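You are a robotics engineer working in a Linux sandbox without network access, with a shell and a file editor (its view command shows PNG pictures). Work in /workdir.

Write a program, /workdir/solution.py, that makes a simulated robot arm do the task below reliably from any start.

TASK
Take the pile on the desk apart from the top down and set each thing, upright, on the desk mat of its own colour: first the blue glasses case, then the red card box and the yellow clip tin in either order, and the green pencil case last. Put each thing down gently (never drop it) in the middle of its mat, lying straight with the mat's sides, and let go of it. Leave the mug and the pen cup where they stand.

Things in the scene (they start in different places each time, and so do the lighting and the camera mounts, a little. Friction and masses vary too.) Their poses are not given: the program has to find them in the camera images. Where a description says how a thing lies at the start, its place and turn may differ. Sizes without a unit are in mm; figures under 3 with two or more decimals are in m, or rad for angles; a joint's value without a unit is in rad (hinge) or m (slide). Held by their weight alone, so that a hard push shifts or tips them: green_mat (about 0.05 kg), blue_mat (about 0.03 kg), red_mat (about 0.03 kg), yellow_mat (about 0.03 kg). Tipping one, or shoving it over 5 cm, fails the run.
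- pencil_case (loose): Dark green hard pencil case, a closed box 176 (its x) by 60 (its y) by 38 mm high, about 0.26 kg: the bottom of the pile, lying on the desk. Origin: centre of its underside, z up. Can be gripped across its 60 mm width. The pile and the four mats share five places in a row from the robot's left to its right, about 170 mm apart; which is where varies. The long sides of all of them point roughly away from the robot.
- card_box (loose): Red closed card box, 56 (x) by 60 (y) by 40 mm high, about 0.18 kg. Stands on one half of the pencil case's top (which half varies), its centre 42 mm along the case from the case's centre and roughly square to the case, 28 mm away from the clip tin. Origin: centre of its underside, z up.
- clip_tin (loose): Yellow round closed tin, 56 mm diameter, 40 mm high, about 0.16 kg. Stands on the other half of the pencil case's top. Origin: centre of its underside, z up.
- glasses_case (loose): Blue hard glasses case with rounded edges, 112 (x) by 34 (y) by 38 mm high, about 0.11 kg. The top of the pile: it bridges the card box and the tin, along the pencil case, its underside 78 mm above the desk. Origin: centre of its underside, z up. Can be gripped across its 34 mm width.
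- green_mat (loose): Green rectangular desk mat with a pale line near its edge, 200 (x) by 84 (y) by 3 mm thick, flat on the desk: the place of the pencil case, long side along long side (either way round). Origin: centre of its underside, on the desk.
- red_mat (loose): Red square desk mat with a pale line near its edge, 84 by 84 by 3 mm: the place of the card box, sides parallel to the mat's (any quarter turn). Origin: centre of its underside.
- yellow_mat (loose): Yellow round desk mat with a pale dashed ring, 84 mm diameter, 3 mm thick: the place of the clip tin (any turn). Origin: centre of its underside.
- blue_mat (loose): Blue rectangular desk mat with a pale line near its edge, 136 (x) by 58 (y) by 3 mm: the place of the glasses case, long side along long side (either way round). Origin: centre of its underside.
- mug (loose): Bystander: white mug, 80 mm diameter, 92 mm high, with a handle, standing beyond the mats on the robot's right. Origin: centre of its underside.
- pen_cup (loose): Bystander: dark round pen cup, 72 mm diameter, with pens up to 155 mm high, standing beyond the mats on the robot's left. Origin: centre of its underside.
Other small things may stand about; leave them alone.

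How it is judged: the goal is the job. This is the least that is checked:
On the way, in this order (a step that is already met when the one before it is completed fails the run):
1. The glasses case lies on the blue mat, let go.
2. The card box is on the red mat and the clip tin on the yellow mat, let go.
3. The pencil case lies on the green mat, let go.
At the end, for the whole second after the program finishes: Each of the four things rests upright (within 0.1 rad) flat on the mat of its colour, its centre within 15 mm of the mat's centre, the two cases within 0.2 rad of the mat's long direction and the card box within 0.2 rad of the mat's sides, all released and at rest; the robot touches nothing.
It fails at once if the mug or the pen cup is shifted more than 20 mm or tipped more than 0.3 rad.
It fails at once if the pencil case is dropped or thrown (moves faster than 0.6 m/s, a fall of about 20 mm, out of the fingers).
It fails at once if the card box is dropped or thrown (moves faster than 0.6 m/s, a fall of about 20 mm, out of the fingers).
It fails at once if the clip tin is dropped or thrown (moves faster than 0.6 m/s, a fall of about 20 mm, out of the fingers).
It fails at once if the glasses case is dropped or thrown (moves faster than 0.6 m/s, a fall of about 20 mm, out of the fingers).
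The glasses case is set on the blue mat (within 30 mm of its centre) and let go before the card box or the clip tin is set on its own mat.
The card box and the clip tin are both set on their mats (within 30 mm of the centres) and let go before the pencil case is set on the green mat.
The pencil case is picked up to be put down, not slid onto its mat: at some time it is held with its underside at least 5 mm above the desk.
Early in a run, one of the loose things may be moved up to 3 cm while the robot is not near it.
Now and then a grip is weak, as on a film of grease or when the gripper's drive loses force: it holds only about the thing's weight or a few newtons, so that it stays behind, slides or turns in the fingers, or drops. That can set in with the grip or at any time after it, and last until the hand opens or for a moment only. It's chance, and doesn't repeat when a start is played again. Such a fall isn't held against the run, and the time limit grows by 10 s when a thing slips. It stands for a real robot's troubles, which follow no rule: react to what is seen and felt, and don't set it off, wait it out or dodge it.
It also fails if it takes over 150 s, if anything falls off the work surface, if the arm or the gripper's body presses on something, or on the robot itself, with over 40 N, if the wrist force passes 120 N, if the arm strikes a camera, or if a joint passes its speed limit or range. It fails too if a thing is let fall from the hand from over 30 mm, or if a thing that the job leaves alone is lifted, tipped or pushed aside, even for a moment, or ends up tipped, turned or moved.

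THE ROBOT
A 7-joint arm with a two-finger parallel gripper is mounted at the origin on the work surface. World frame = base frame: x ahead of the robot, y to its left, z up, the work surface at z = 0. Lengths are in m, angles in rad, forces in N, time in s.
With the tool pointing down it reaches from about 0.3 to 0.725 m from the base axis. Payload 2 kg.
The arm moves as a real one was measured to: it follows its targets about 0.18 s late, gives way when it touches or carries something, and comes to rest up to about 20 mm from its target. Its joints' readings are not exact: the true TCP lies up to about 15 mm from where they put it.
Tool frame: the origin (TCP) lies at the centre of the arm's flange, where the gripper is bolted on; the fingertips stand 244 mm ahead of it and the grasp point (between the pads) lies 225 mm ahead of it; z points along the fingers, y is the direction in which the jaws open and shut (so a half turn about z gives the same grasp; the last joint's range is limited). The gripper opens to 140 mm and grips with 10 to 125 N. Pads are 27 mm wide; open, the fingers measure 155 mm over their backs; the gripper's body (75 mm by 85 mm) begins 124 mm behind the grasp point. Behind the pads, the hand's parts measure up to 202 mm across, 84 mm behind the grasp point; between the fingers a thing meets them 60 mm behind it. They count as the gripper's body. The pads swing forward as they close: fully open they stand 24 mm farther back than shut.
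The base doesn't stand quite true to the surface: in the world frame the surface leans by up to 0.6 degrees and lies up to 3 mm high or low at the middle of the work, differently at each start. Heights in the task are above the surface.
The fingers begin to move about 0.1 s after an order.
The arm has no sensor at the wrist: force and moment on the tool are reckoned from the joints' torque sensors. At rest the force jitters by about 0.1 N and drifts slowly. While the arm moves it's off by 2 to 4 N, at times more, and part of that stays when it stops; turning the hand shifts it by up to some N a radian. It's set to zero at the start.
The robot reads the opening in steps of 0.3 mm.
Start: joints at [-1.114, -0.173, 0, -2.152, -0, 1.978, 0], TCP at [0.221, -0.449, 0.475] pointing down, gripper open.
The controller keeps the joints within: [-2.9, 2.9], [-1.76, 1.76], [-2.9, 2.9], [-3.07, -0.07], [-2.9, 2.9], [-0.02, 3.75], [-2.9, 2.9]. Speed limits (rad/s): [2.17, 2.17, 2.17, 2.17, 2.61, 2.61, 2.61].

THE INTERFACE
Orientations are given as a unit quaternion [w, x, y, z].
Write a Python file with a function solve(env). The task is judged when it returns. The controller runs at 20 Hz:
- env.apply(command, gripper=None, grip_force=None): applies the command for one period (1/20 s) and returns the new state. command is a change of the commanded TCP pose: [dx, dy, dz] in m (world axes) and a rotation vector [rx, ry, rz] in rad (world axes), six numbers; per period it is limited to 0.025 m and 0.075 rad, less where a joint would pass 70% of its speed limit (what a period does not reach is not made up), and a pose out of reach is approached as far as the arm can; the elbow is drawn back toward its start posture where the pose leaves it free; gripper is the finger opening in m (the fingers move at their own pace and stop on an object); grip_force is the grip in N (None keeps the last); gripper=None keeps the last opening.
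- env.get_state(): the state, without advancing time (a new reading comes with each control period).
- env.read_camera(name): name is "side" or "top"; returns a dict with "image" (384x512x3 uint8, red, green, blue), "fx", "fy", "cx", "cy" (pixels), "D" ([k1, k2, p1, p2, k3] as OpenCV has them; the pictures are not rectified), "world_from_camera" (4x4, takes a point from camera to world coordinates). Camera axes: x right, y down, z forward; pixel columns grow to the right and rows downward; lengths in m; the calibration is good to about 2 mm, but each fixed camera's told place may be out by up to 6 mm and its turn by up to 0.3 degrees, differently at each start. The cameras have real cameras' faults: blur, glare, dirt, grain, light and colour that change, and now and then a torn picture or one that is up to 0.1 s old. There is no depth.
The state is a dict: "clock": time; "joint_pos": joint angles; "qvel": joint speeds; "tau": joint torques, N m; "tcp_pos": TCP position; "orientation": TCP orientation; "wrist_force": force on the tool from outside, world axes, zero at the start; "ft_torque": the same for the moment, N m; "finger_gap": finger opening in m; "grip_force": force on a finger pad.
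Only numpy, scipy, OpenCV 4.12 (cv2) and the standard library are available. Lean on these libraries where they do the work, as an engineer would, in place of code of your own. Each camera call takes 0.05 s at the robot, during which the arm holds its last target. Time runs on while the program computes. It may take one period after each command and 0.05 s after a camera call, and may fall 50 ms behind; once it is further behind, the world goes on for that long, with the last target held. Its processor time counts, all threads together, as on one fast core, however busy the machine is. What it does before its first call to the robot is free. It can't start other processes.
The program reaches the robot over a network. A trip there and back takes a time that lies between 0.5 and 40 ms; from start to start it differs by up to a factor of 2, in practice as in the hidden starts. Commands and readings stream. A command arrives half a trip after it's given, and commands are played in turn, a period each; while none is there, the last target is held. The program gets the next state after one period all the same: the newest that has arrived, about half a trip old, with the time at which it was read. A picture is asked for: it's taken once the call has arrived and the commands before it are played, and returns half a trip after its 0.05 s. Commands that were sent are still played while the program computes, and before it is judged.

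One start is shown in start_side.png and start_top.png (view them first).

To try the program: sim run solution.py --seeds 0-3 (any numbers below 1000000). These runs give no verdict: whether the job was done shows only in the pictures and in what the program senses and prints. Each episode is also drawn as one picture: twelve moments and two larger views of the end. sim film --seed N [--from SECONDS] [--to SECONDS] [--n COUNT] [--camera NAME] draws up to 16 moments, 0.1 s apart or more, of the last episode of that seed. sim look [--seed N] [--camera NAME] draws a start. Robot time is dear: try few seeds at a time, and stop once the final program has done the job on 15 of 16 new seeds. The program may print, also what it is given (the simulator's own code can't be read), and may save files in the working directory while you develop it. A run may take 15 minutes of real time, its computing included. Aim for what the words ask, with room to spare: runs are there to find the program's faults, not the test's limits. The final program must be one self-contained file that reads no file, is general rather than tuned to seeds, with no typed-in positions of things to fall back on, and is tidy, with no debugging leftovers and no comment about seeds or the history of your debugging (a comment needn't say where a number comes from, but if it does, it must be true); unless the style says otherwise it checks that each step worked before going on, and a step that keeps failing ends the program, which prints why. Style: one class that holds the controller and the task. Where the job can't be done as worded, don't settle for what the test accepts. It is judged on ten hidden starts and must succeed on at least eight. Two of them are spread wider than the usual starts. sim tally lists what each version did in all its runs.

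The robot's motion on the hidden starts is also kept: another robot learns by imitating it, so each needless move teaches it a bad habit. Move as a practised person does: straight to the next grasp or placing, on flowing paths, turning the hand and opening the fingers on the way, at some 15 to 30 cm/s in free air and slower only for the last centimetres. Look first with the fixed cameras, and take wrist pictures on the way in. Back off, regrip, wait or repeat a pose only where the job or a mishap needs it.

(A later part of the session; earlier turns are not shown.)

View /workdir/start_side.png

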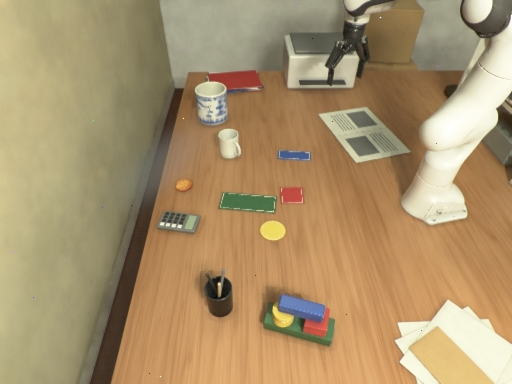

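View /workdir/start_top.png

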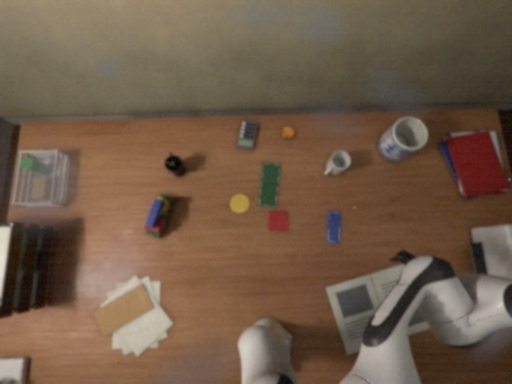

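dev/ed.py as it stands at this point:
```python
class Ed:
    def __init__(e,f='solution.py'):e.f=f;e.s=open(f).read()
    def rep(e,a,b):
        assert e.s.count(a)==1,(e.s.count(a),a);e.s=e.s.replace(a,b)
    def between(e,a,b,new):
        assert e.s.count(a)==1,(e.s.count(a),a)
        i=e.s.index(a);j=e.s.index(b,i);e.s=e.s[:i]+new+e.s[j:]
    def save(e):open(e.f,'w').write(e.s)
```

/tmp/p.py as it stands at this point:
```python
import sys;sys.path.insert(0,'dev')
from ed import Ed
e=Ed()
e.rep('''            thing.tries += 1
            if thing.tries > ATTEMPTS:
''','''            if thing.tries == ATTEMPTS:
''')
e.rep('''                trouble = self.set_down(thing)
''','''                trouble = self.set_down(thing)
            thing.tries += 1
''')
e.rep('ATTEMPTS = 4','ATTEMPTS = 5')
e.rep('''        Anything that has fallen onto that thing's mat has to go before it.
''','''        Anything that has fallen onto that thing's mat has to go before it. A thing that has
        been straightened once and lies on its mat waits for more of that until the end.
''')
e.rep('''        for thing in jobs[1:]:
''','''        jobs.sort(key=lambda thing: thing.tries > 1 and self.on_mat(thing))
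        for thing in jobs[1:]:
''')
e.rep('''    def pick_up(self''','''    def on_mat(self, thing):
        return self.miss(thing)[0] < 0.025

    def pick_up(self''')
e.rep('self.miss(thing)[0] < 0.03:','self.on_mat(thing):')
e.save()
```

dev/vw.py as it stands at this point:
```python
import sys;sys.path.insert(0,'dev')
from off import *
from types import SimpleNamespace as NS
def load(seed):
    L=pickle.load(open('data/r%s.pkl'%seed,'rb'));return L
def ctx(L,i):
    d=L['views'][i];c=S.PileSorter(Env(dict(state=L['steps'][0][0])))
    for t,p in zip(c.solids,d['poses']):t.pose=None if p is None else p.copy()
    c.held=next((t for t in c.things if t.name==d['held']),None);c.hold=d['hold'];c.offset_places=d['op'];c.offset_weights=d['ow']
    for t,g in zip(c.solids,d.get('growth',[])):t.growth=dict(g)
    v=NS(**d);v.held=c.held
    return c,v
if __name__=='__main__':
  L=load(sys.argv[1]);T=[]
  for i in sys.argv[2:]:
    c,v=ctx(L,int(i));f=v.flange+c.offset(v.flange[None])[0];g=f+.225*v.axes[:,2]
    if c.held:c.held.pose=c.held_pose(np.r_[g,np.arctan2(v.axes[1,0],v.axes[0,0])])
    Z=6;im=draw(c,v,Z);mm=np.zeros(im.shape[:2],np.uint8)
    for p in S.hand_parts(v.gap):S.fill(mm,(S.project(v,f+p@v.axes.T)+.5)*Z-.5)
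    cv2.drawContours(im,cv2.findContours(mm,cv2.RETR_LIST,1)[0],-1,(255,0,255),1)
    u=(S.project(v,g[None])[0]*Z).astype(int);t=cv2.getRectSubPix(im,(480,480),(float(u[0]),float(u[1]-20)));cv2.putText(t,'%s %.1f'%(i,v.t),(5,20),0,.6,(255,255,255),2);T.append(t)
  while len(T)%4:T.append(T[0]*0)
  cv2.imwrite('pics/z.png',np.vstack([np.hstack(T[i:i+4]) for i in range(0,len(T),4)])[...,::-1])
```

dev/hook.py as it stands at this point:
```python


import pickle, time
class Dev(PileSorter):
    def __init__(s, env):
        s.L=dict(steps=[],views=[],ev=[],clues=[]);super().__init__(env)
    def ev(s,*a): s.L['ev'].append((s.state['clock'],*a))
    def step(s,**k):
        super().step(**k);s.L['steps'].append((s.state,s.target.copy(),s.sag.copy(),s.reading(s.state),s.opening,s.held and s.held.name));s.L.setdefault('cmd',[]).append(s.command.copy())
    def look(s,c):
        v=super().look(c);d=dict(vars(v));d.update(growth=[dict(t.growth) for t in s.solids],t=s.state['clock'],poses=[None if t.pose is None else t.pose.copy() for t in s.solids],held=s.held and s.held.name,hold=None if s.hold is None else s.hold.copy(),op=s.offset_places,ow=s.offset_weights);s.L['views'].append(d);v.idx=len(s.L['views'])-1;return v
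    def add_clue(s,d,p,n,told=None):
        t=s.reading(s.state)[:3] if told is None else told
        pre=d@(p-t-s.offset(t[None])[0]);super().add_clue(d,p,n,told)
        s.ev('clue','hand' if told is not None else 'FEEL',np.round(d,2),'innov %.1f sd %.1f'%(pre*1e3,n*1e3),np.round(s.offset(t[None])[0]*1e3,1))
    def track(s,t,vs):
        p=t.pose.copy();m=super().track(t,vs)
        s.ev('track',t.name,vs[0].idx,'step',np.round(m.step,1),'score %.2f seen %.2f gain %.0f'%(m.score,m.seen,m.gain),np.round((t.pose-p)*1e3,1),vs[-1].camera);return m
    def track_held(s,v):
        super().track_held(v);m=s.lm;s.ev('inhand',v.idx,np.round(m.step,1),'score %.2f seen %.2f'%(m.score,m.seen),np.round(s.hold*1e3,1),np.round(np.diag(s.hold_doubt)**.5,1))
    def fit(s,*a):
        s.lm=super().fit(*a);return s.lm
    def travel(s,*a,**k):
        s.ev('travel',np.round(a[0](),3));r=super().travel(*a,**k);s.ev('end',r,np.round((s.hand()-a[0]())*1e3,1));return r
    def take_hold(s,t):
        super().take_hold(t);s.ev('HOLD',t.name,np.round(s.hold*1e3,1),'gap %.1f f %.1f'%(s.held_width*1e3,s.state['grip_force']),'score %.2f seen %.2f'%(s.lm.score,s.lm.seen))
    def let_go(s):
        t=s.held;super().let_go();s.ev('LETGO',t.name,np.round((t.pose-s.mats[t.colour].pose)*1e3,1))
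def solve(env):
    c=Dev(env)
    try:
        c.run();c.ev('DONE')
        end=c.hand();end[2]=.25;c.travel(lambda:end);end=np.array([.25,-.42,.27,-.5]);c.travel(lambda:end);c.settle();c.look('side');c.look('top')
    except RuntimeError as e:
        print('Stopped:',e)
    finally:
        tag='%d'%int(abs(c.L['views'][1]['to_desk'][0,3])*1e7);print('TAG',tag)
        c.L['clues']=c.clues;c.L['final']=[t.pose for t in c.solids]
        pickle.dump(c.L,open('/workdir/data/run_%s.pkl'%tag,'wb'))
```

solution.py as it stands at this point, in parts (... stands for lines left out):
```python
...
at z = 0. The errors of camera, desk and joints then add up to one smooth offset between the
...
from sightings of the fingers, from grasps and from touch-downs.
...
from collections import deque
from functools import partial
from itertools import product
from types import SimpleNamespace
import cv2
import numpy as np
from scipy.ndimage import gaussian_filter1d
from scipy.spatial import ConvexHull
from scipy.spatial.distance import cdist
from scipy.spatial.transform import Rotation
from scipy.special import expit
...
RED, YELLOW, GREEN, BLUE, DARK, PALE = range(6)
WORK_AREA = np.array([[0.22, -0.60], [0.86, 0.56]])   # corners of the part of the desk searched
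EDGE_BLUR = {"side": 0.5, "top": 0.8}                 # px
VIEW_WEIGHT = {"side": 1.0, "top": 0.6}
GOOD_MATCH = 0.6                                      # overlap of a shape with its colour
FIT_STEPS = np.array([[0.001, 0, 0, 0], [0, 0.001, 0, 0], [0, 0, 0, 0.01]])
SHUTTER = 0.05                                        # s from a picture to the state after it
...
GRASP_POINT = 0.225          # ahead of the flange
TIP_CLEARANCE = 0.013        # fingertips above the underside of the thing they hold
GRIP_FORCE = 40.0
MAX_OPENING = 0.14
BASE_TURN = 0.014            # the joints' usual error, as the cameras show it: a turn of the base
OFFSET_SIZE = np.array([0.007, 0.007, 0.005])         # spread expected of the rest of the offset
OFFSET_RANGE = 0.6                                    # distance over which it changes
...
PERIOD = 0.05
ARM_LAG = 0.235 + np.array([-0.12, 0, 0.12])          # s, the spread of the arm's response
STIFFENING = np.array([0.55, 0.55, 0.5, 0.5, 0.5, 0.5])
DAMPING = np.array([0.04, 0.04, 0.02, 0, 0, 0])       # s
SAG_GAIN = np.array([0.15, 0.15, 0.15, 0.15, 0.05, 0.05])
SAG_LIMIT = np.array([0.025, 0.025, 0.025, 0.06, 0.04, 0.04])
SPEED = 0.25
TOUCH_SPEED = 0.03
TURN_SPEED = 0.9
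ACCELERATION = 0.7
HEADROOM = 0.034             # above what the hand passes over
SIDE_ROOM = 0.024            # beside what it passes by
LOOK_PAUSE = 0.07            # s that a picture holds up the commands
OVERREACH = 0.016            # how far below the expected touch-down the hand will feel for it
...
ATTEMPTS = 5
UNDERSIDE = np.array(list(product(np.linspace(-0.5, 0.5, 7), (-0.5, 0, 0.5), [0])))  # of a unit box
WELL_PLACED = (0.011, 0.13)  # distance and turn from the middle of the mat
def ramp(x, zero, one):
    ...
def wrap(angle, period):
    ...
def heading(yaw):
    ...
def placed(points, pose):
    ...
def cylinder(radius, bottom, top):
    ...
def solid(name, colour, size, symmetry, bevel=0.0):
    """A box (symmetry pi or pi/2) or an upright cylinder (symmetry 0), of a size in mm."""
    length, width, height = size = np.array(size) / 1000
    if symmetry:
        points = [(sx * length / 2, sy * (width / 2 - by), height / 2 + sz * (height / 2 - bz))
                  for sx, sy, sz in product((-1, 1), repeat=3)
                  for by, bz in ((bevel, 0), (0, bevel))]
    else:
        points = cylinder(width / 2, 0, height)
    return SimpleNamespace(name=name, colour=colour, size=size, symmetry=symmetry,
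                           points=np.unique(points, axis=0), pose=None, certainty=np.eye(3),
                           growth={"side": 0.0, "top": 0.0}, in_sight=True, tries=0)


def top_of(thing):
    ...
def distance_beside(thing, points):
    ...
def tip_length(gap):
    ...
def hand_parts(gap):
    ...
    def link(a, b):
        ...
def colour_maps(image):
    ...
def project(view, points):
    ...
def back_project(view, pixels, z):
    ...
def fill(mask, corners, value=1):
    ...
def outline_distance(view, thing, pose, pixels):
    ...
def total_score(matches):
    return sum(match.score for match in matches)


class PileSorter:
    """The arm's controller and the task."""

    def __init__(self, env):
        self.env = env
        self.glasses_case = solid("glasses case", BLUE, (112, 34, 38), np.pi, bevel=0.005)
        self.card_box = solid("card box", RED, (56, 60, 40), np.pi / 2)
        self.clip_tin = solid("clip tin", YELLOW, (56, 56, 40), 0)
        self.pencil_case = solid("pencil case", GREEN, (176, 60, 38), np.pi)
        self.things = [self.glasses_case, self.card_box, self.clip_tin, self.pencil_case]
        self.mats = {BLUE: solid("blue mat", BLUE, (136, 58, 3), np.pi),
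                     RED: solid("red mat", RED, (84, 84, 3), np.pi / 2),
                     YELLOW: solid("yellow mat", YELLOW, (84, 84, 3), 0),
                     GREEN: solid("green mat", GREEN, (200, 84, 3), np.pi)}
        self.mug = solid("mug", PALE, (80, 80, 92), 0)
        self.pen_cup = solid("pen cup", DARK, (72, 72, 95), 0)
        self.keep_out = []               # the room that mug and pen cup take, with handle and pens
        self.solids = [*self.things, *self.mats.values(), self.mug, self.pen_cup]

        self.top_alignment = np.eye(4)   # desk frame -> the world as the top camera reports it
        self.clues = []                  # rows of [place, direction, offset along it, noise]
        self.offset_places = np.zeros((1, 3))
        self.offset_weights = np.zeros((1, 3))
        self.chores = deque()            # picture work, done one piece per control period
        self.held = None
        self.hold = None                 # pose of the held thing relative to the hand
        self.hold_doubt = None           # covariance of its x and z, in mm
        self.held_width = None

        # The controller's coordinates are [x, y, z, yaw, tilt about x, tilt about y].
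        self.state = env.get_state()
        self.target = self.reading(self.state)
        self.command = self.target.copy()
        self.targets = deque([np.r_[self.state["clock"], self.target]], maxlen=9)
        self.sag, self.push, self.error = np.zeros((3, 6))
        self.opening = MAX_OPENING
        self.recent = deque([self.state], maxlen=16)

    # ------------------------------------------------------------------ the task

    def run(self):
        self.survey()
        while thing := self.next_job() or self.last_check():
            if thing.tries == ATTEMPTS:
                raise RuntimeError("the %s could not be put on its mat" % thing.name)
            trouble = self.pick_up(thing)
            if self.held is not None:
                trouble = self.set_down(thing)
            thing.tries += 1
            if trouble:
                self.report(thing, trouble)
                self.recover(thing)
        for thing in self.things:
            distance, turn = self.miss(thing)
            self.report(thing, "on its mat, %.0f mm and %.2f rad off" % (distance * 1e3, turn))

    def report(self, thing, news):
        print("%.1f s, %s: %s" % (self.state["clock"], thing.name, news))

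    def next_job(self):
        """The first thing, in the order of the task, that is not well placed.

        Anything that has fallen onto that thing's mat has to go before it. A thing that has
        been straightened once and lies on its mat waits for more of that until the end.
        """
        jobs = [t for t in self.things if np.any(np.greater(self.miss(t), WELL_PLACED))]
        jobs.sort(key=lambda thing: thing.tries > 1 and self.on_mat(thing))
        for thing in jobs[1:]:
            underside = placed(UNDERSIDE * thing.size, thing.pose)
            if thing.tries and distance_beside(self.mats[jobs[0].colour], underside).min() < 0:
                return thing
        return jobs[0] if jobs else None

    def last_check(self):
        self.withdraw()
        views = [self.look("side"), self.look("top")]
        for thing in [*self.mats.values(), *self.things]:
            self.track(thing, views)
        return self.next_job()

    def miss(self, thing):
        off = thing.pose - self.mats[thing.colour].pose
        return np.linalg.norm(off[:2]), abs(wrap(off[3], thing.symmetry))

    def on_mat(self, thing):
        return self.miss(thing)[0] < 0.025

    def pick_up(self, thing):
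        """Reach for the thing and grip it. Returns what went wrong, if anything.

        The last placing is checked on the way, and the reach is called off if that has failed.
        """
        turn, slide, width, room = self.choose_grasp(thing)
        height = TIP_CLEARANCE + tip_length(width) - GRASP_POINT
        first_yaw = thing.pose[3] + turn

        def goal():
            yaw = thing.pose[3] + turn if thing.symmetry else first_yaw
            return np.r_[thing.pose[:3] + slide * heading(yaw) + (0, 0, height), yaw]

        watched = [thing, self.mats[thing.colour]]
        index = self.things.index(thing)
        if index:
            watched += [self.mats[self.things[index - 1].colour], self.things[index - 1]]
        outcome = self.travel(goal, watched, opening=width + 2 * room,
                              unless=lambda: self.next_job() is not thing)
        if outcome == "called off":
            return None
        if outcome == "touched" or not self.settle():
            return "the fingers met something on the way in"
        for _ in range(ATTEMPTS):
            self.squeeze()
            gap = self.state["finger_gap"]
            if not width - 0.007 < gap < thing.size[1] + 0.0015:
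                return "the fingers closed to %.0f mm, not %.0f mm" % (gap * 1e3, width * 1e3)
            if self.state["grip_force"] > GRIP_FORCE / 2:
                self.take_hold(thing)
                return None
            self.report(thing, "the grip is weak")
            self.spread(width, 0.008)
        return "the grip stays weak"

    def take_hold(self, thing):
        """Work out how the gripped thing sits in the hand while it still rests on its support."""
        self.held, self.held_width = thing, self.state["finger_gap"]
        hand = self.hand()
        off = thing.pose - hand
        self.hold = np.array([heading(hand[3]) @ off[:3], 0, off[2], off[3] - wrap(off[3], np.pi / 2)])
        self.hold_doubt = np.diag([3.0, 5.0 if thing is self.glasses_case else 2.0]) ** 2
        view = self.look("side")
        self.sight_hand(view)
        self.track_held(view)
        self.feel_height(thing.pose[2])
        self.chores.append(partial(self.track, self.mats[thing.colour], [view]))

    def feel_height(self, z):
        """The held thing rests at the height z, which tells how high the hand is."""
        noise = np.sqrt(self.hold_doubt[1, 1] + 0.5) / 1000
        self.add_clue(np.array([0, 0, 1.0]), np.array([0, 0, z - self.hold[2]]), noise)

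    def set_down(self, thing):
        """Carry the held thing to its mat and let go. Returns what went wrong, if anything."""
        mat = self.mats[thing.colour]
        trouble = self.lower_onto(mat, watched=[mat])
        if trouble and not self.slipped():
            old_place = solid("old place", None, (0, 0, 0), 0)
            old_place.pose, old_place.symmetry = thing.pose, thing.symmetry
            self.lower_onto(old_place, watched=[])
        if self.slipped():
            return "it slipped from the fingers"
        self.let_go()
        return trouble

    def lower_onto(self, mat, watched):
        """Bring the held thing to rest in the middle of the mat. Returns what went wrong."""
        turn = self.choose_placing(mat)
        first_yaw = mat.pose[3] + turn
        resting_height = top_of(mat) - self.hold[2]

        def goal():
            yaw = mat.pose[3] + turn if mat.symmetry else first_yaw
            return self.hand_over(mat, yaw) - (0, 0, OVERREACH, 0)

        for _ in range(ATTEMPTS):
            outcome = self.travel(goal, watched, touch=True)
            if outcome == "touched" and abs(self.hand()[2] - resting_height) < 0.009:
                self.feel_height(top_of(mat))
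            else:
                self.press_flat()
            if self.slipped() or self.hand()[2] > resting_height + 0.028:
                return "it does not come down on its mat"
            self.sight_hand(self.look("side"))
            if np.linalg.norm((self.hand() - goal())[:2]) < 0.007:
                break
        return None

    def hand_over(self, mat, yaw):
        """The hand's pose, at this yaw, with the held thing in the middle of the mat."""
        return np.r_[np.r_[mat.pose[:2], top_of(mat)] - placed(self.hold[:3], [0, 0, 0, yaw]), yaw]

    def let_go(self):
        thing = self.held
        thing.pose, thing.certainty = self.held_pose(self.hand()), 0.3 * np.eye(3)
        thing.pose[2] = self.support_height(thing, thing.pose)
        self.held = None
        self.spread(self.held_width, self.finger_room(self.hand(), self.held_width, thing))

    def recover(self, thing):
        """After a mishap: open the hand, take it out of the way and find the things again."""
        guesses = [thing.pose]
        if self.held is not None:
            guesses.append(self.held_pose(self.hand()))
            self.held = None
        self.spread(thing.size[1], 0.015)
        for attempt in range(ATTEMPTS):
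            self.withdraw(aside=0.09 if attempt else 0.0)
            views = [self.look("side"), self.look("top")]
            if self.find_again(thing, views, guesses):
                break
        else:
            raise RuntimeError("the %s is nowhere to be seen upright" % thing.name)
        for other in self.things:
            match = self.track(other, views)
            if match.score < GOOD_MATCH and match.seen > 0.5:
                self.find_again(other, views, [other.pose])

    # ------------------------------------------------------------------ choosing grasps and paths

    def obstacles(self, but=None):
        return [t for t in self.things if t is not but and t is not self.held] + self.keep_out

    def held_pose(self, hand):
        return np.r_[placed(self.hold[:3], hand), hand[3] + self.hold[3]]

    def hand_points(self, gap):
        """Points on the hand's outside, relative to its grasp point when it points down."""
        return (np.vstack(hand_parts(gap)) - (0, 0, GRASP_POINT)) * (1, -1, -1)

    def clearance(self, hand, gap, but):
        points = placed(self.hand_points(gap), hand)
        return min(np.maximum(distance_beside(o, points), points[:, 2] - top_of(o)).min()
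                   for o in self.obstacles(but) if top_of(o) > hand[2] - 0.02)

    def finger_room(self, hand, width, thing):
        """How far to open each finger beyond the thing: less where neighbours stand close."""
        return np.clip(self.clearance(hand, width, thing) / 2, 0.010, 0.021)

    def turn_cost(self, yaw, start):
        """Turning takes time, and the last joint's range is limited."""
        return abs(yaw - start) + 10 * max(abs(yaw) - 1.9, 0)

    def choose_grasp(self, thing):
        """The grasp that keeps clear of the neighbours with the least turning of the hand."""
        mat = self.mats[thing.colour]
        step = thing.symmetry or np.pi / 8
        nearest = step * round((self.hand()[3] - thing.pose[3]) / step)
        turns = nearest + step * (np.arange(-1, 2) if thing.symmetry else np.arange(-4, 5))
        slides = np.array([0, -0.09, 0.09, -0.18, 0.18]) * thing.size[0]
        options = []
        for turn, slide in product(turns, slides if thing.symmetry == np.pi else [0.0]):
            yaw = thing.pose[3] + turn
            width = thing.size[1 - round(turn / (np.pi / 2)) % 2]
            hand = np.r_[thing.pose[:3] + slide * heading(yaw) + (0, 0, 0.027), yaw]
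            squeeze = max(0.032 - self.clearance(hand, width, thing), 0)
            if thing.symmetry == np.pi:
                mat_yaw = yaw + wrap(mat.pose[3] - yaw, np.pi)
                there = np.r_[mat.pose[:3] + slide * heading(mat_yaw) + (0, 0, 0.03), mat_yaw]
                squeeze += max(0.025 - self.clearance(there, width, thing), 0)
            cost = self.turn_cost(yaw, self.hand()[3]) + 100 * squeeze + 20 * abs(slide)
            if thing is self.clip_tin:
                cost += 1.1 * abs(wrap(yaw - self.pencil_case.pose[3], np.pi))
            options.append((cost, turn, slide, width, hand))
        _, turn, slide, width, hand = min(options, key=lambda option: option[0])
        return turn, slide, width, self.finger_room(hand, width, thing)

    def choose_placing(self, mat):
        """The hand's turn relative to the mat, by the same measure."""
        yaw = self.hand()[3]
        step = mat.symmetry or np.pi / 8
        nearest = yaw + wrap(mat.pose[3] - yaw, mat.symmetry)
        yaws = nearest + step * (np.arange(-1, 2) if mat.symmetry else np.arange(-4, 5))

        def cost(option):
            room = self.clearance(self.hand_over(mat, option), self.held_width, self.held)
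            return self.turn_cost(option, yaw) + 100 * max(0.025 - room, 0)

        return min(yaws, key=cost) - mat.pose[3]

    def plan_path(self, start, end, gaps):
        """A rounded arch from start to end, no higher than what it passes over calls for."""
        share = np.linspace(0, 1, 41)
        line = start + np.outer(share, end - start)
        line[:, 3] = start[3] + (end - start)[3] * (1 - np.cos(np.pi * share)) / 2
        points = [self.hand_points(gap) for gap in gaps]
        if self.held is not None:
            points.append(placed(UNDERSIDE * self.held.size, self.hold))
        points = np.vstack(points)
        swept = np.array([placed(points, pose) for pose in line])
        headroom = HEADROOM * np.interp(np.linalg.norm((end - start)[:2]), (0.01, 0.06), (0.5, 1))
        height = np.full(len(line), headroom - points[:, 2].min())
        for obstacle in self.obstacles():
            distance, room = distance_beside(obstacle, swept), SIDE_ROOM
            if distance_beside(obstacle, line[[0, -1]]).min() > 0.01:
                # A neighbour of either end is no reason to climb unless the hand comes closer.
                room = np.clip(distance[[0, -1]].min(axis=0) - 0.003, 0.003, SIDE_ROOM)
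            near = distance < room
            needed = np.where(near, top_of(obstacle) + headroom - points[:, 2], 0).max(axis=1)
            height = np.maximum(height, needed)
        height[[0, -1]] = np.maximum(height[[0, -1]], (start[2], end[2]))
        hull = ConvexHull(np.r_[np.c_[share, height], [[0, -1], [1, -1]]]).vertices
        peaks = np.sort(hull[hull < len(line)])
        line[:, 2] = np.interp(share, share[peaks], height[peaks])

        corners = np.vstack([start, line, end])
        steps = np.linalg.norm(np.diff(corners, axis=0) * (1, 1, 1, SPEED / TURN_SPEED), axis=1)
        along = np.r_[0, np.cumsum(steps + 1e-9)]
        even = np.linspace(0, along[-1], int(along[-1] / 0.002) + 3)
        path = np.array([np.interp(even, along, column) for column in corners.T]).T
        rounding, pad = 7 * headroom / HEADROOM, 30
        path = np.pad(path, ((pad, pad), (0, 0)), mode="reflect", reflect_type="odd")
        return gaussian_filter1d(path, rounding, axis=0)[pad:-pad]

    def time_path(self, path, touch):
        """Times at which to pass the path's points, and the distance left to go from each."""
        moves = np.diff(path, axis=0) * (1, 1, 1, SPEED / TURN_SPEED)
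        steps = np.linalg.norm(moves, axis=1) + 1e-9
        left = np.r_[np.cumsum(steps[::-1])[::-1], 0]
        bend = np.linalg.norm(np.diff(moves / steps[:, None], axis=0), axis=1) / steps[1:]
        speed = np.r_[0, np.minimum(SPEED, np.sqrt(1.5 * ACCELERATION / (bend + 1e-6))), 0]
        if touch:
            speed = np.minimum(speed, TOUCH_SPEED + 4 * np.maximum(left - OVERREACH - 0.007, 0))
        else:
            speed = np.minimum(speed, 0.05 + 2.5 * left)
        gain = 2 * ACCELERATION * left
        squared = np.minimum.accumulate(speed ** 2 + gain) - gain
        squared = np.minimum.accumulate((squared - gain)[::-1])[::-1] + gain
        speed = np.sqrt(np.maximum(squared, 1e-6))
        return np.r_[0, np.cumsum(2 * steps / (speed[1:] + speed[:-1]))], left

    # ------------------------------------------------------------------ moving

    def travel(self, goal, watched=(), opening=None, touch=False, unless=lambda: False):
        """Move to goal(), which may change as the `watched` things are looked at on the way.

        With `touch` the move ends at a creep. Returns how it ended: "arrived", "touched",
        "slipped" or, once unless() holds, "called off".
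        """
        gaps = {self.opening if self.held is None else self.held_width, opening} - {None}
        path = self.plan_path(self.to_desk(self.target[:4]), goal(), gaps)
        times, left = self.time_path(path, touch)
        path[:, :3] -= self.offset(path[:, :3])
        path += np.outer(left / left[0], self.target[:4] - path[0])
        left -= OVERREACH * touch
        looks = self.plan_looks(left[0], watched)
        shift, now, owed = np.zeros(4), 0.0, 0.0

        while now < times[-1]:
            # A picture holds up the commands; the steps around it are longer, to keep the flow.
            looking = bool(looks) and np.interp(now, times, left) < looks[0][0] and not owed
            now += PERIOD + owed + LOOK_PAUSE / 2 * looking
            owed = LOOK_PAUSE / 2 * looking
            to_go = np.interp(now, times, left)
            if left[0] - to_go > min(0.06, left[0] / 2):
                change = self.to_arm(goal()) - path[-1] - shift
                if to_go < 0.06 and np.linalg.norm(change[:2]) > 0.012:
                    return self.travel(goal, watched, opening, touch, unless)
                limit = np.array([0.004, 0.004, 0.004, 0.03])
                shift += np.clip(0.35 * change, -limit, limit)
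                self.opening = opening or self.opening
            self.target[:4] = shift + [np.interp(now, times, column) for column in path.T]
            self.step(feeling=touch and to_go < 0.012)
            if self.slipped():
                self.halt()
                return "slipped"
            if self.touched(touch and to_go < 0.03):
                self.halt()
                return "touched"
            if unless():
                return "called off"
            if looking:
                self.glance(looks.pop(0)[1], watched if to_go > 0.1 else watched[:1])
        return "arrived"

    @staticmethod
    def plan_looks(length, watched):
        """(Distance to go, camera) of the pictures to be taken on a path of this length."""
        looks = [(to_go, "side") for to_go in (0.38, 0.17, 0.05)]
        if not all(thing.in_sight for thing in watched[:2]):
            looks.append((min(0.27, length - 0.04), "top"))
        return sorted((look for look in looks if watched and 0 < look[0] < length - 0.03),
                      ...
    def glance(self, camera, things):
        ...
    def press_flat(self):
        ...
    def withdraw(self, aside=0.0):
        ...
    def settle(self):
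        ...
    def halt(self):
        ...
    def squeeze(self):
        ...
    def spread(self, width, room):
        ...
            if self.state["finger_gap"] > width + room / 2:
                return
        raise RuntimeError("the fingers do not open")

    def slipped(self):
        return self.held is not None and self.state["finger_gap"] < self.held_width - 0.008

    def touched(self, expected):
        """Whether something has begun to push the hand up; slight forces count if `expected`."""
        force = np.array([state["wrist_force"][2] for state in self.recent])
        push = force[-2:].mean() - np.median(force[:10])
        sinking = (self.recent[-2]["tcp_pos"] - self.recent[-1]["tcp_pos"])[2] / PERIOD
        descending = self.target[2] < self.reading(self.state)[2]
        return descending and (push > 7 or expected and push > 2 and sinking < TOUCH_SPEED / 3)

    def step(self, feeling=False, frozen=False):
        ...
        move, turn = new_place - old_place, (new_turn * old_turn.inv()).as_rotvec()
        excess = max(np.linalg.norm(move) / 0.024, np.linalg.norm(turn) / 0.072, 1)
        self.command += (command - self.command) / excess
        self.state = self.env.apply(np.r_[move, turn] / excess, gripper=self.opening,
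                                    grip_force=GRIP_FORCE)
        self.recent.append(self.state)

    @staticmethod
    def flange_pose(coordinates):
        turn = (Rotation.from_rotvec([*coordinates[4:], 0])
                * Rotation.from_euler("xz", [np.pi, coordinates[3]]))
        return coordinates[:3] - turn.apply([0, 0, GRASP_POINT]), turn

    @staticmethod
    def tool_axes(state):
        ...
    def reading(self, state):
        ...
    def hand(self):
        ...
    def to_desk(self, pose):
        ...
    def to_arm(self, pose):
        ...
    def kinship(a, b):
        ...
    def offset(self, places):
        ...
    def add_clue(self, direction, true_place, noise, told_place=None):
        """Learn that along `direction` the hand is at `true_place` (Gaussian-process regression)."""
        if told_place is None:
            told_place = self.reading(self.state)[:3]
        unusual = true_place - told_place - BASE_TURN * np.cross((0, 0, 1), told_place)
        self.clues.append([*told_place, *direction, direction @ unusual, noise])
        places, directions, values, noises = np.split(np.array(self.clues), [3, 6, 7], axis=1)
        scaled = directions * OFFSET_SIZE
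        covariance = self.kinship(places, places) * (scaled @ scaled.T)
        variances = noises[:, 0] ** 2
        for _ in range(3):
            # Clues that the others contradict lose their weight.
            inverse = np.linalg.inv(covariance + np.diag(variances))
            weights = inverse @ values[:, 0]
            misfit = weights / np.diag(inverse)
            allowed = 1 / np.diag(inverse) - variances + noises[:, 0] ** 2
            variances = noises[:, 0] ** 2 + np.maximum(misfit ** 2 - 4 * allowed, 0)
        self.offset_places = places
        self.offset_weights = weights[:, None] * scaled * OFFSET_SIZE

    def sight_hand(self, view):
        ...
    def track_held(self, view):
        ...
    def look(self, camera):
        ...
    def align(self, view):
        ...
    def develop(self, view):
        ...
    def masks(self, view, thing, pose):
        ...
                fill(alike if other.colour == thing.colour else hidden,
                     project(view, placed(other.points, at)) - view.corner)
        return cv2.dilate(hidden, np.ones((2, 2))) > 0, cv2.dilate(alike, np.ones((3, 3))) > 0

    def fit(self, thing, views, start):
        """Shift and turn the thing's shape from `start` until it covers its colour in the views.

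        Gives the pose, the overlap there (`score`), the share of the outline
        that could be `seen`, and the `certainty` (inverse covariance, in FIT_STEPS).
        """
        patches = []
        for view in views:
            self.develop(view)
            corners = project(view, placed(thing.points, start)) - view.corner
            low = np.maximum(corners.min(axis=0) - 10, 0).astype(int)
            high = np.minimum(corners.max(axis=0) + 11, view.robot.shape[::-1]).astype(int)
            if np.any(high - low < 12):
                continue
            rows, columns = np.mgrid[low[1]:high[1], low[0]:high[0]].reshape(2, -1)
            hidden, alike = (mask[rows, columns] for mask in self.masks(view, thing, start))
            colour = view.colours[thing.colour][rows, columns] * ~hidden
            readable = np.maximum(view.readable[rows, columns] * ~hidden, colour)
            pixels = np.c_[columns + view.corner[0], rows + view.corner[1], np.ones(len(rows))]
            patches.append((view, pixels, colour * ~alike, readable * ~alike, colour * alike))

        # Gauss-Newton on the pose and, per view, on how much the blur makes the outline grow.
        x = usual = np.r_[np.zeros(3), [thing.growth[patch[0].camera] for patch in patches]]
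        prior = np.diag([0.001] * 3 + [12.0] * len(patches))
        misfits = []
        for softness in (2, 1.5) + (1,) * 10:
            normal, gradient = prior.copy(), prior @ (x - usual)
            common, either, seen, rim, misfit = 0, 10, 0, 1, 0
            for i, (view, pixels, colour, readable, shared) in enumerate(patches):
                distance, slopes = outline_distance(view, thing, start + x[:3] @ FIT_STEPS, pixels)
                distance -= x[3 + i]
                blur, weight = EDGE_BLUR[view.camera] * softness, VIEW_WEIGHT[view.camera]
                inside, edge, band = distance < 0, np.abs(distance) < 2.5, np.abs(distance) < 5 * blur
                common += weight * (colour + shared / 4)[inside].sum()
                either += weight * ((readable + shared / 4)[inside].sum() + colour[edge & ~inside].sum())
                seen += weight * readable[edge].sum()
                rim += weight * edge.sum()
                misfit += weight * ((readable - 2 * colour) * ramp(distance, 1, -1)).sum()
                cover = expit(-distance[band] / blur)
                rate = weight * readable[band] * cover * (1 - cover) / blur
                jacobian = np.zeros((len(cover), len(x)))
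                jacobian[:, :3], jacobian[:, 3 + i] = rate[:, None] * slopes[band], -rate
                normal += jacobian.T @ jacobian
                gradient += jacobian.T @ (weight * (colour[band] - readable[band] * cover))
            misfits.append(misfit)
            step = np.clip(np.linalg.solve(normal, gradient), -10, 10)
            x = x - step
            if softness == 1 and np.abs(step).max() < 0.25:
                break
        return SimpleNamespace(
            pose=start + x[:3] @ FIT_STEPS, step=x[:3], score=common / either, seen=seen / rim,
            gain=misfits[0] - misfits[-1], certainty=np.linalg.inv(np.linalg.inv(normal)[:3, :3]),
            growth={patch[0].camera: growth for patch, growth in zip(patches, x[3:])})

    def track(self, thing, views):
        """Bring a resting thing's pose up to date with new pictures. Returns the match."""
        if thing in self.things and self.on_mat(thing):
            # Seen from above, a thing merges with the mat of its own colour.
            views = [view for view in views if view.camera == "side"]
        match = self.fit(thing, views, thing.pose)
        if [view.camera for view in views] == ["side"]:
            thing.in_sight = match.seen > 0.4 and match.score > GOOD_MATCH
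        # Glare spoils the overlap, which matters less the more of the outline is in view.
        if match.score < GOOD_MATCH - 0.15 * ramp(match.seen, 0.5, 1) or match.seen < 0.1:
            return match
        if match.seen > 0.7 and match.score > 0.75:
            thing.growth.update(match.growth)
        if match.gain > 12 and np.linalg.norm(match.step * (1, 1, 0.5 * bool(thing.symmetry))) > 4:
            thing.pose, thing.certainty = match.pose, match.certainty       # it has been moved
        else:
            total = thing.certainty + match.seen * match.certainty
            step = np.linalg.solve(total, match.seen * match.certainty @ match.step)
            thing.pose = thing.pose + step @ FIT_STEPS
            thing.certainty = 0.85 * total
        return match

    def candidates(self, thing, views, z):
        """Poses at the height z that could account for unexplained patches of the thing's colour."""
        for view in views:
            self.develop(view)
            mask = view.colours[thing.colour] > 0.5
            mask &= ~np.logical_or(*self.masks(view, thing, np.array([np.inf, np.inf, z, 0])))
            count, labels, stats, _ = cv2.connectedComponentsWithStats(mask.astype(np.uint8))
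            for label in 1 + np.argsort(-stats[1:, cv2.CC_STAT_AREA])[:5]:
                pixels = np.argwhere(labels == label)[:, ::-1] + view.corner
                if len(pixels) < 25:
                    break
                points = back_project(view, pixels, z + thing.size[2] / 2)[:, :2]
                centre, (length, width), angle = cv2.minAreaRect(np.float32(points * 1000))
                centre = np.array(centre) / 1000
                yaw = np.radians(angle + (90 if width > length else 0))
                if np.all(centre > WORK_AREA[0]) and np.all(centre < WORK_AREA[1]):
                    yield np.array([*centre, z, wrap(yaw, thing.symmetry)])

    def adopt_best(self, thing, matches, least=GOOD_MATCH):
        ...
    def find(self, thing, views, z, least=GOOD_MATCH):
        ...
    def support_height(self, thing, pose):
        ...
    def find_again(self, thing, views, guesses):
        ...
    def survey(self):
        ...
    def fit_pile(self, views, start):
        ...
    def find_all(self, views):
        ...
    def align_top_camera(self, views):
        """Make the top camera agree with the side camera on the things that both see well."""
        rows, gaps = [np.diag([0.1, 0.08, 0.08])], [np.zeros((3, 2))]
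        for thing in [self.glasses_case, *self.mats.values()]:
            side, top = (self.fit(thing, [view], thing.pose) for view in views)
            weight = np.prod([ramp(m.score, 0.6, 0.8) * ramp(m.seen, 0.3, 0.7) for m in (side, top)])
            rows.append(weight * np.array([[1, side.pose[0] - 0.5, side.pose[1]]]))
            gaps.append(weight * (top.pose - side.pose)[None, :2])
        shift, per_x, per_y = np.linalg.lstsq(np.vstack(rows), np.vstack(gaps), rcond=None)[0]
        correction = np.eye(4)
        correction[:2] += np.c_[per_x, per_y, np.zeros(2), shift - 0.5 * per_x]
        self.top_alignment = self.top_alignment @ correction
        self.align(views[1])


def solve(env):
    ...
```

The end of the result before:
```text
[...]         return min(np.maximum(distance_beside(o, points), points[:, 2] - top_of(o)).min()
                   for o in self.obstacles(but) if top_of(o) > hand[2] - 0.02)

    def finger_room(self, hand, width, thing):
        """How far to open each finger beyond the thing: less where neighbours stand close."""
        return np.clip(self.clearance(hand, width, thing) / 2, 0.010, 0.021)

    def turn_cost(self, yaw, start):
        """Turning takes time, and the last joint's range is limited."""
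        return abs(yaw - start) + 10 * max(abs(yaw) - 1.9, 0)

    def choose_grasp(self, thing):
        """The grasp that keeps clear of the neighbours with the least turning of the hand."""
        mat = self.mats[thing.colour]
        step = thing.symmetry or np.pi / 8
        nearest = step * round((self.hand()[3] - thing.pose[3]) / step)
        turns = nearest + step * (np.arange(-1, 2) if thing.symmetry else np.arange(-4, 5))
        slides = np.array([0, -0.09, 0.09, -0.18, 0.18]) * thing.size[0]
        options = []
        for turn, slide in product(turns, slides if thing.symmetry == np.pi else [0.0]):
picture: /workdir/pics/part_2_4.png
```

```bash
cd /workdir && cat > /tmp/p.py <<'EOF'
import sys;sys.path.insert(0,'dev')
from ed import Ed
e=Ed()
e.rep('''        return self.held is not None and self.state["finger_gap"] < self.held_width - 0.008
''','''        """Whether the fingers have closed past the held thing, or feel nothing between them."""
        grip = np.mean([self.recent[-age]["grip_force"] for age in range(1, 5)] if self.held else 0)
        return bool(self.held) and (self.state["finger_gap"] < self.held_width - 0.008 or grip < 0.3)
''')
e.between('''        grip = np.mean([self.recent''','''    def touched(''','''        if self.held is None:
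            return False
        grip = np.mean([state["grip_force"] for state in self.recent][-4:])
        return self.state["finger_gap"] < self.held_width - 0.008 or grip < 0.3

''')
e.rep('''            match = self.track(other, views)
            if match.score < GOOD_MATCH and match.seen > 0.5:
                self.find_again(other, views, [other.pose])
''','''            self.track(other, views)
''')
e.between('''    def track(self, thing, views):''','''    def candidates(''','''    def track(self, thing, views):
        """Bring a resting thing's pose up to date with new pictures."""
        if thing in self.things and self.on_mat(thing):
            # Seen from above, a thing merges with the mat of its own colour.
            views = [view for view in views if view.camera == "side"]
        cameras = [view.camera for view in views]
        match = self.fit(thing, views, thing.pose)
        if cameras == ["side"]:
            thing.in_sight = match.seen > 0.4 and match.score > GOOD_MATCH
        gone = "side" in cameras and match.seen > 0.25 and match.score < 0.35
        if gone and thing in self.things and not self.find_again(thing, views, [thing.pose]):
            self.report(thing, "it is not to be seen where it should be")
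        # Glare spoils the overlap, which matters less the more of the outline is in view.
        if match.score < GOOD_MATCH - 0.15 * ramp(match.seen, 0.5, 1) or match.seen < 0.1:
            return
        if match.seen > 0.7 and match.score > 0.75:
            thing.growth.update(match.growth)
        jump = np.linalg.norm(match.step * (1, 1, 0.5 if thing.symmetry else 0))
        if match.gain > 12 and jump > 4:
            thing.pose, thing.certainty = match.pose, match.certainty       # it has been moved
        else:
            total = thing.certainty + match.seen * match.certainty
            step = np.linalg.solve(total, match.seen * match.certainty @ match.step)
            thing.pose = thing.pose + step @ FIT_STEPS
            thing.certainty = 0.85 * total

''')
e.rep('''        return min(np.maximum(distance_beside(o, points), points[:, 2] - top_of(o)).min()
                   for o in self.obstacles(but) if top_of(o) > hand[2] - 0.02)''','''        return min((np.maximum(distance_beside(o, points), points[:, 2] - top_of(o)).min()
                    for o in self.obstacles(but) if top_of(o) > hand[2] - 0.02), default=np.inf)''')
e.rep('''        self.hold = np.array([heading(hand[3]) @ off[:3], 0, off[2], off[3] - wrap(off[3], np.pi / 2)])
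''','''        quarter_turns = off[3] - wrap(off[3], np.pi / 2)    # the jaws centre and square the thing
        self.hold = np.array([heading(hand[3]) @ off[:3], 0, off[2], quarter_turns])
''')
e.rep('''"""Learn that along `direction` the hand is at `true_place` (Gaussian-process regression)."""''','''"""Learn that along `direction` the hand is at `true_place` (by a Gaussian process)."""''')
e.rep('''                inside, edge, band = distance < 0, np.abs(distance) < 2.5, np.abs(distance) < 5 * blur
''','''                inside, edge, band = distance < 0, abs(distance) < 2.5, abs(distance) < 5 * blur
''')
e.rep('''                either += weight * ((readable + shared / 4)[inside].sum() + colour[edge & ~inside].sum())
''','''                either += weight * np.where(inside, readable + shared / 4, colour * edge).sum()
''')
e.rep('''"""Poses at the height z that could account for unexplained patches of the thing's colour."""''','''"""Poses at the height z that could account for stray patches of the thing's colour."""''')
e.rep('''            weight = np.prod([ramp(m.score, 0.6, 0.8) * ramp(m.seen, 0.3, 0.7) for m in (side, top)])
''','''            weight = np.prod([ramp(match.score, 0.6, 0.8) * ramp(match.seen, 0.3, 0.7)
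                              for match in (side, top)])
''')
e.rep('''        Gives the pose, the overlap there (`score`), the share of the outline
        that could be `seen`, and the `certainty` (inverse covariance, in FIT_STEPS).''','''        Gives the pose, the overlap there (`score`), the share of the outline that could be
        `seen`, the pixels' worth of misfit that the move removed (`gain`), and the `certainty`
        (inverse covariance, in FIT_STEPS).''')
e.rep('''    def turn_cost(self, yaw, start):''','''    @staticmethod
    def turn_cost(yaw, start):''')
e.rep('''    def hand_points(self, gap):''','''    @staticmethod
    def hand_points(gap):''')
e.rep('''    def time_path(self, path, touch):''','''    @staticmethod
    def time_path(path, touch):''')
e.rep('''count, labels, stats, _ = ''','''_, labels, stats, _ = ''')
e.save()
e=Ed('dev/hook.py');e.rep('m=super().track(t,vs)','super().track(t,vs);m=s.lm');e.save()
EOF
python3 /tmp/p.py; awk 'length>100{print FILENAME": "FNR": "length}' solution.py; sed -n 1030,1065p solution.py
cat > dev/gone.py <<'EOF'
import sys;sys.path.insert(0,'dev')
from vw import *
for seed in (4,1,3,5,6,14,20,21):
    L=load(seed);n=0;o=[]
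    for i in range(2,len(L['views'])):
        c,v=ctx(L,i)
        if v.camera!='side':continue
        for t in c.things:
            if t is c.held:continue
            m=c.fit(t,[v],t.pose)
            if m.seen>.2 and m.score<.55:print(seed,i,t.name,'%.2f %.2f'%(m.score,m.seen))
    # pretend that each thing lies on its mat in the first picture
    for k in range(4):
        c,v=ctx(L,2);t=c.things[k];p=t.pose.copy();t.pose=c.mats[t.colour].pose+[0,0,.003,0];m=c.fit(t,[v],t.pose);t0=time.time();c.track(t,[v])
        o.append('%.2f/%.2f->%.0fmm %.2fs'%(m.score,m.seen,np.linalg.norm((t.pose-p)[:3])*1e3,time.time()-t0))
    print(seed,o)
EOF
OMP_NUM_THREADS=1 python3 dev/gone.py; python3 -c "
import cv2;print(cv2.imread('/workdir/pics/part_2_4.png').shape)"
```

```text
solution.py: 1049: 102
        for start in starts:
            pose = self.fit(thing, views, start).pose
            pose[2] = self.support_height(thing, pose)
            matches.append(self.fit(thing, views, pose))
        return self.adopt_best(thing, [match for match in matches if match.seen > 0.2])

    def survey(self):
        """Find everything before the first move."""
        for _ in range(ATTEMPTS):
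            for thing in self.solids:
                thing.pose = None
            views = [self.look("side"), self.look("top")]
            missing = self.find_all(views)
            if missing is None:
                self.sight_hand(views[0])
                return
        raise RuntimeError("the %s cannot be found" % missing.name)

    def fit_pile(self, views, start):
        """Matches for the upper three things, taking the blue patch at `start` for the pile's top."""
        glasses, box, tin, case = self.things
        top = self.fit(glasses, views, start)
        glasses.pose = top.pose
        ends = [np.r_[placed(np.array([x, 0, -box.size[2]]), top.pose), top.pose[3]]
                for x in (-0.042, 0.042)]
        pairs = [(self.fit(box, views, a), self.fit(tin, views, b)) for a, b in (ends, ends[::-1])]
        return [top, *max(pairs, key=total_score)]

    def find_all(self, views):
        """Returns the first thing that is not found, if any."""
        glasses, box, tin, case = self.things
        starts = list(self.candidates(glasses, views, case.size[2] + box.size[2]))
        if not starts:
            return glasses
        pile = max((self.fit_pile(views, start) for start in starts), key=total_score)
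        for thing, match in zip(self.things, pile):
4 ['0.91/0.08->257mm 0.01s', '0.86/0.22->453mm 0.01s', '0.79/0.31->645mm 0.01s', '0.94/0.27->590mm 0.01s']
1 ['0.83/0.27->345mm 0.01s', '0.90/0.15->389mm 0.01s', '0.82/0.30->218mm 0.01s', '0.97/0.07->316mm 0.01s']
3 ['0.82/0.33->619mm 0.01s', '0.82/0.28->468mm 0.01s', '0.93/0.07->184mm 0.01s', '0.95/0.28->290mm 0.01s']
5 17 clip tin 0.31 0.20
5 ['0.91/0.10->441mm 0.01s', '0.85/0.25->333mm 0.01s', '0.89/0.16->546mm 0.01s', '0.97/0.06->695mm 0.01s']
6 ['0.88/0.21->170mm 0.01s', '0.91/0.18->470mm 0.01s', '0.88/0.20->316mm 0.01s', '0.98/0.06->666mm 0.02s']
14 ['0.92/0.15->212mm 0.01s', '0.80/0.28->437mm 0.01s', '0.93/0.05->308mm 0.01s', '0.92/0.28->454mm 0.01s']
20 9 clip tin 0.37 0.23
20 ['0.92/0.16->219mm 0.01s', '0.92/0.08->398mm 0.00s', '0.79/0.35->235mm 0.01s', '0.92/0.29->174mm 0.01s']
21 ['0.85/0.11->117mm 0.01s', '0.87/0.16->226mm 0.01s', '0.73/0.34->580mm 0.01s', '0.95/0.26->201mm 0.01s']
(450, 1200, 3)
```

```bash
cd /workdir && cat > /tmp/p.py <<'EOF'
import sys;sys.path.insert(0,'dev')
from ed import Ed
e=Ed()
e.rep('''"""Matches for the upper three things, taking the blue patch at `start` for the pile's top."""''','''"""Matches for the upper three things, if the blue patch at `start` is the pile's top."""''')
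e.rep('''        misfits = []
''','''        rounds = []
''')
e.rep('''            misfits.append(misfit)
''','''            rounds.append(SimpleNamespace(score=common / either, seen=seen / rim, misfit=misfit))
''')
e.between('''        return SimpleNamespace(
            pose=start''','''            growth={patch''','''        first, last = rounds[0], rounds[-1]
        return SimpleNamespace(
            pose=start + x[:3] @ FIT_STEPS, step=x[:3], score=last.score, seen=last.seen,
            gain=first.misfit - last.misfit, absent=first.seen > 0.25 and first.score < 0.35,
            certainty=np.linalg.inv(np.linalg.inv(normal)[:3, :3]),
''')
e.rep('''the pixels' worth of misfit that the move removed (`gain`), and the `certainty`
        (inverse covariance, in FIT_STEPS).''','''the pixels' worth of misfit that the move removed (`gain`), whether the thing is
        plainly `absent` from `start`, and the `certainty` (inverse covariance, in FIT_STEPS).''')
e.between('''        gone = "side"''','''        # Glare spoils''','''        if match.absent and "side" in cameras and thing in self.things:
            if not self.find_again(thing, views, [thing.pose]):
                self.report(thing, "it is not to be seen where it should be")
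            return
''')
e.save()
EOF
python3 /tmp/p.py; sed -i "s/if m.seen>.2 and m.score<.55/if m.absent/" dev/gone.py; OMP_NUM_THREADS=1 python3 dev/gone.py; awk 'length>100{print FILENAME": "FNR": "length}' solution.py
```

```text
4 ['0.91/0.08->257mm 0.01s', '0.86/0.22->453mm 0.01s', '0.79/0.31->645mm 0.04s', '0.94/0.27->590mm 0.01s']
1 ['0.83/0.27->124mm 0.09s', '0.90/0.15->389mm 0.01s', '0.82/0.30->218mm 0.08s', '0.97/0.07->316mm 0.01s']
3 ['0.82/0.33->108mm 0.06s', '0.82/0.28->468mm 0.03s', '0.93/0.07->184mm 0.01s', '0.95/0.28->290mm 0.01s']
5 ['0.91/0.10->441mm 0.01s', '0.85/0.25->333mm 0.01s', '0.89/0.16->546mm 0.01s', '0.97/0.06->695mm 0.01s']
6 ['0.88/0.21->143mm 0.06s', '0.91/0.18->470mm 0.01s', '0.88/0.20->316mm 0.01s', '0.98/0.06->666mm 0.02s']
14 ['0.92/0.15->212mm 0.01s', '0.80/0.28->437mm 0.01s', '0.93/0.05->308mm 0.01s', '0.92/0.28->454mm 0.01s']
20 ['0.92/0.16->219mm 0.01s', '0.92/0.08->398mm 0.00s', '0.79/0.35->235mm 0.04s', '0.92/0.29->174mm 0.01s']
21 ['0.85/0.11->106mm 0.07s', '0.87/0.16->226mm 0.01s', '0.73/0.34->1mm 0.11s', '0.95/0.26->201mm 0.01s']
```

```bash
cd /workdir && cat > /tmp/p.py <<'EOF'
import sys;sys.path.insert(0,'dev')
from ed import Ed
e=Ed()
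e.rep('''        rounds = []
''','''        misfits, blanks = [], []
''')
e.rep('''            rounds.append(SimpleNamespace(score=common / either, seen=seen / rim, misfit=misfit))
''','''            misfits.append(misfit)
''')
e.rep('''                misfit += weight''','''                blanks.append((readable - 4 * colour)[inside].sum() / (inside.sum() + 10))
                misfit += weight''')
e.between('''        first, last = rounds''','''            certainty=np.linalg.inv(np''','''        return SimpleNamespace(
            pose=start + x[:3] @ FIT_STEPS, step=x[:3], score=common / either, seen=seen / rim,
            gain=misfits[0] - misfits[-1], absent=bool(blanks) and blanks[0] > 0.08,
''')
e.save()
EOF
python3 /tmp/p.py;  OMP_NUM_THREADS=1 python3 dev/gone.py
```

```text
4 ['0.91/0.08->92mm 0.05s', '0.86/0.22->0mm 0.08s', '0.79/0.31->645mm 0.04s', '0.94/0.27->590mm 0.08s']
0.8 s, pencil case: it is not to be seen where it should be
1 ['0.83/0.27->124mm 0.09s', '0.90/0.15->5mm 0.07s', '0.82/0.30->218mm 0.08s', '0.97/0.07->316mm 0.14s']
3 ['0.82/0.33->108mm 0.06s', '0.82/0.28->468mm 0.03s', '0.93/0.07->1mm 0.11s', '0.95/0.28->290mm 0.09s']
0.6 s, clip tin: it is not to be seen where it should be
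5 ['0.91/0.10->146mm 0.11s', '0.85/0.25->334mm 0.06s', '0.89/0.16->529mm 0.08s', '0.97/0.06->695mm 0.01s']
0.5 s, card box: it is not to be seen where it should be
6 ['0.88/0.21->143mm 0.06s', '0.91/0.18->452mm 0.04s', '0.88/0.20->317mm 0.03s', '0.98/0.06->666mm 0.01s']
14 ['0.92/0.15->101mm 0.10s', '0.80/0.28->437mm 0.03s', '0.93/0.05->308mm 0.01s', '0.92/0.28->454mm 0.09s']
0.8 s, card box: it is not to be seen where it should be
20 ['0.92/0.16->128mm 0.11s', '0.92/0.08->398mm 0.05s', '0.79/0.35->235mm 0.04s', '0.92/0.29->173mm 0.08s']
0.7 s, card box: it is not to be seen where it should be
21 ['0.85/0.11->106mm 0.07s', '0.87/0.16->217mm 0.04s', '0.73/0.34->1mm 0.12s', '0.95/0.26->201mm 0.14s']
```

```bash
cd /workdir && cat > /tmp/p.py <<'EOF'
import sys;sys.path.insert(0,'dev')
from ed import Ed
e=Ed()
e.rep('misfits, blanks = [], []','misfits = []')
e.rep('''                blanks.append((readable - 4 * colour)[inside].sum() / (inside.sum() + 10))
''','')
e.rep('''            gain=misfits[0] - misfits[-1], absent=bool(blanks) and blanks[0] > 0.08,
            certainty=''','''            gain=misfits[0] - misfits[-1], certainty=''')
e.rep('''the pixels' worth of misfit that the move removed (`gain`), whether the thing is
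        plainly `absent` from `start`, and the `certainty` (inverse covariance, in FIT_STEPS).''','''the pixels' worth of misfit that the move removed (`gain`), and the `certainty`
        (inverse covariance, in FIT_STEPS).''')
e.rep('''        if match.absent and "side" in cameras and thing in self.things:''','''        if thing in self.things and cameras[:1] == ["side"] and self.absent(thing, views[0]):''')
e.rep('''    def candidates(''','''    def absent(self, thing, view):
        """Whether the picture plainly shows something else where the thing should be."""
        outline = np.zeros_like(view.robot)
        fill(outline, project(view, placed(thing.points, thing.pose)) - view.corner)
        telling = (outline > 0) & ~np.logical_or(*self.masks(view, thing, thing.pose))
        wrong = view.readable[telling].sum() - 4 * view.colours[thing.colour][telling].sum()
        return wrong > 0.08 * outline.sum()

    def candidates(''')
e.save()
EOF
python3 /tmp/p.py; sed -i "s/if m.absent/if c.absent(t,v)/" dev/gone.py; OMP_NUM_THREADS=1 python3 dev/gone.py | head -8; awk 'length>100{print FILENAME": "FNR": "length}' solution.py; cp solution.py /tmp/final_a.py; sim run solution.py --seeds 100-103
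```

```text
4 ['0.91/0.08->92mm 0.06s', '0.86/0.22->0mm 0.08s', '0.79/0.31->645mm 0.04s', '0.94/0.27->590mm 0.09s']
0.8 s, pencil case: it is not to be seen where it should be
1 ['0.83/0.27->124mm 0.09s', '0.90/0.15->5mm 0.06s', '0.82/0.30->218mm 0.08s', '0.97/0.07->316mm 0.14s']
3 ['0.82/0.33->108mm 0.06s', '0.82/0.28->468mm 0.03s', '0.93/0.07->1mm 0.11s', '0.95/0.28->290mm 0.09s']
0.6 s, clip tin: it is not to be seen where it should be
0.6 s, pencil case: it is not to be seen where it should be
5 ['0.91/0.10->146mm 0.11s', '0.85/0.25->334mm 0.06s', '0.89/0.16->529mm 0.08s', '0.97/0.06->695mm 0.09s']
0.5 s, card box: it is not to be seen where it should be
seed 100: ran (29.42 s, 0.56 s of it while the program computed)
  peaks (forces smoothed over 0.04 s; joint_speed as a share of its limit): {'wrist_N': 6.79, 'joint_speed': 0.29}
  printed:
    28.1 s, glasses case: on its mat, 6 mm and 0.04 rad off
    28.1 s, card box: on its mat, 2 mm and 0.00 rad off
    28.1 s, clip tin: on its mat, 1 mm and 0.00 rad off
    28.1 s, pencil case: on its mat, 3 mm and 0.01 rad off
seed 101: ran (33.25 s, 0.62 s of it while the program computed)
  peaks (forces smoothed over 0.04 s; joint_speed as a share of its limit): {'wrist_N': 7.82, 'joint_speed': 0.42}
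  printed:
    31.9 s, glasses case: on its mat, 2 mm and 0.00 rad off
    31.9 s, card box: on its mat, 3 mm and 0.00 rad off
    31.9 s, clip tin: on its mat, 0 mm and 0.00 rad off
    31.9 s, pencil case: on its mat, 1 mm and 0.00 rad off
seed 102: ran (31.05 s, 0.57 s of it while the program computed)
  peaks (forces smoothed over 0.04 s; joint_speed as a share of its limit): {'wrist_N': 7.45, 'joint_speed': 0.36}
  printed:
    29.7 s, glasses case: on its mat, 3 mm and 0.00 rad off
    29.7 s, card box: on its mat, 1 mm and 0.01 rad off
    29.7 s, clip tin: on its mat, 4 mm and 0.00 rad off
    29.7 s, pencil case: on its mat, 1 mm and 0.01 rad off
seed 103: ran (30.24 s, 0.52 s of it while the program computed)
  peaks (forces smoothed over 0.04 s; joint_speed as a share of its limit): {'wrist_N': 8.16, 'joint_speed': 0.43}
  printed:
    28.9 s, glasses case: on its mat, 3 mm and 0.00 rad off
    28.9 s, card box: on its mat, 5 mm and 0.00 rad off
    28.9 s, clip tin: on its mat, 3 mm and 0.00 rad off
    28.9 s, pencil case: on its mat, 4 mm and 0.00 rad off
seed 100 drawn, picture: /workdir/pics/film_46_100.png
seed 101 drawn, picture: /workdir/pics/film_46_101.png
seed 102 drawn, picture: /workdir/pics/film_46_102.png
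seed 103 drawn, picture: /workdir/pics/film_46_103.png
4 run
```

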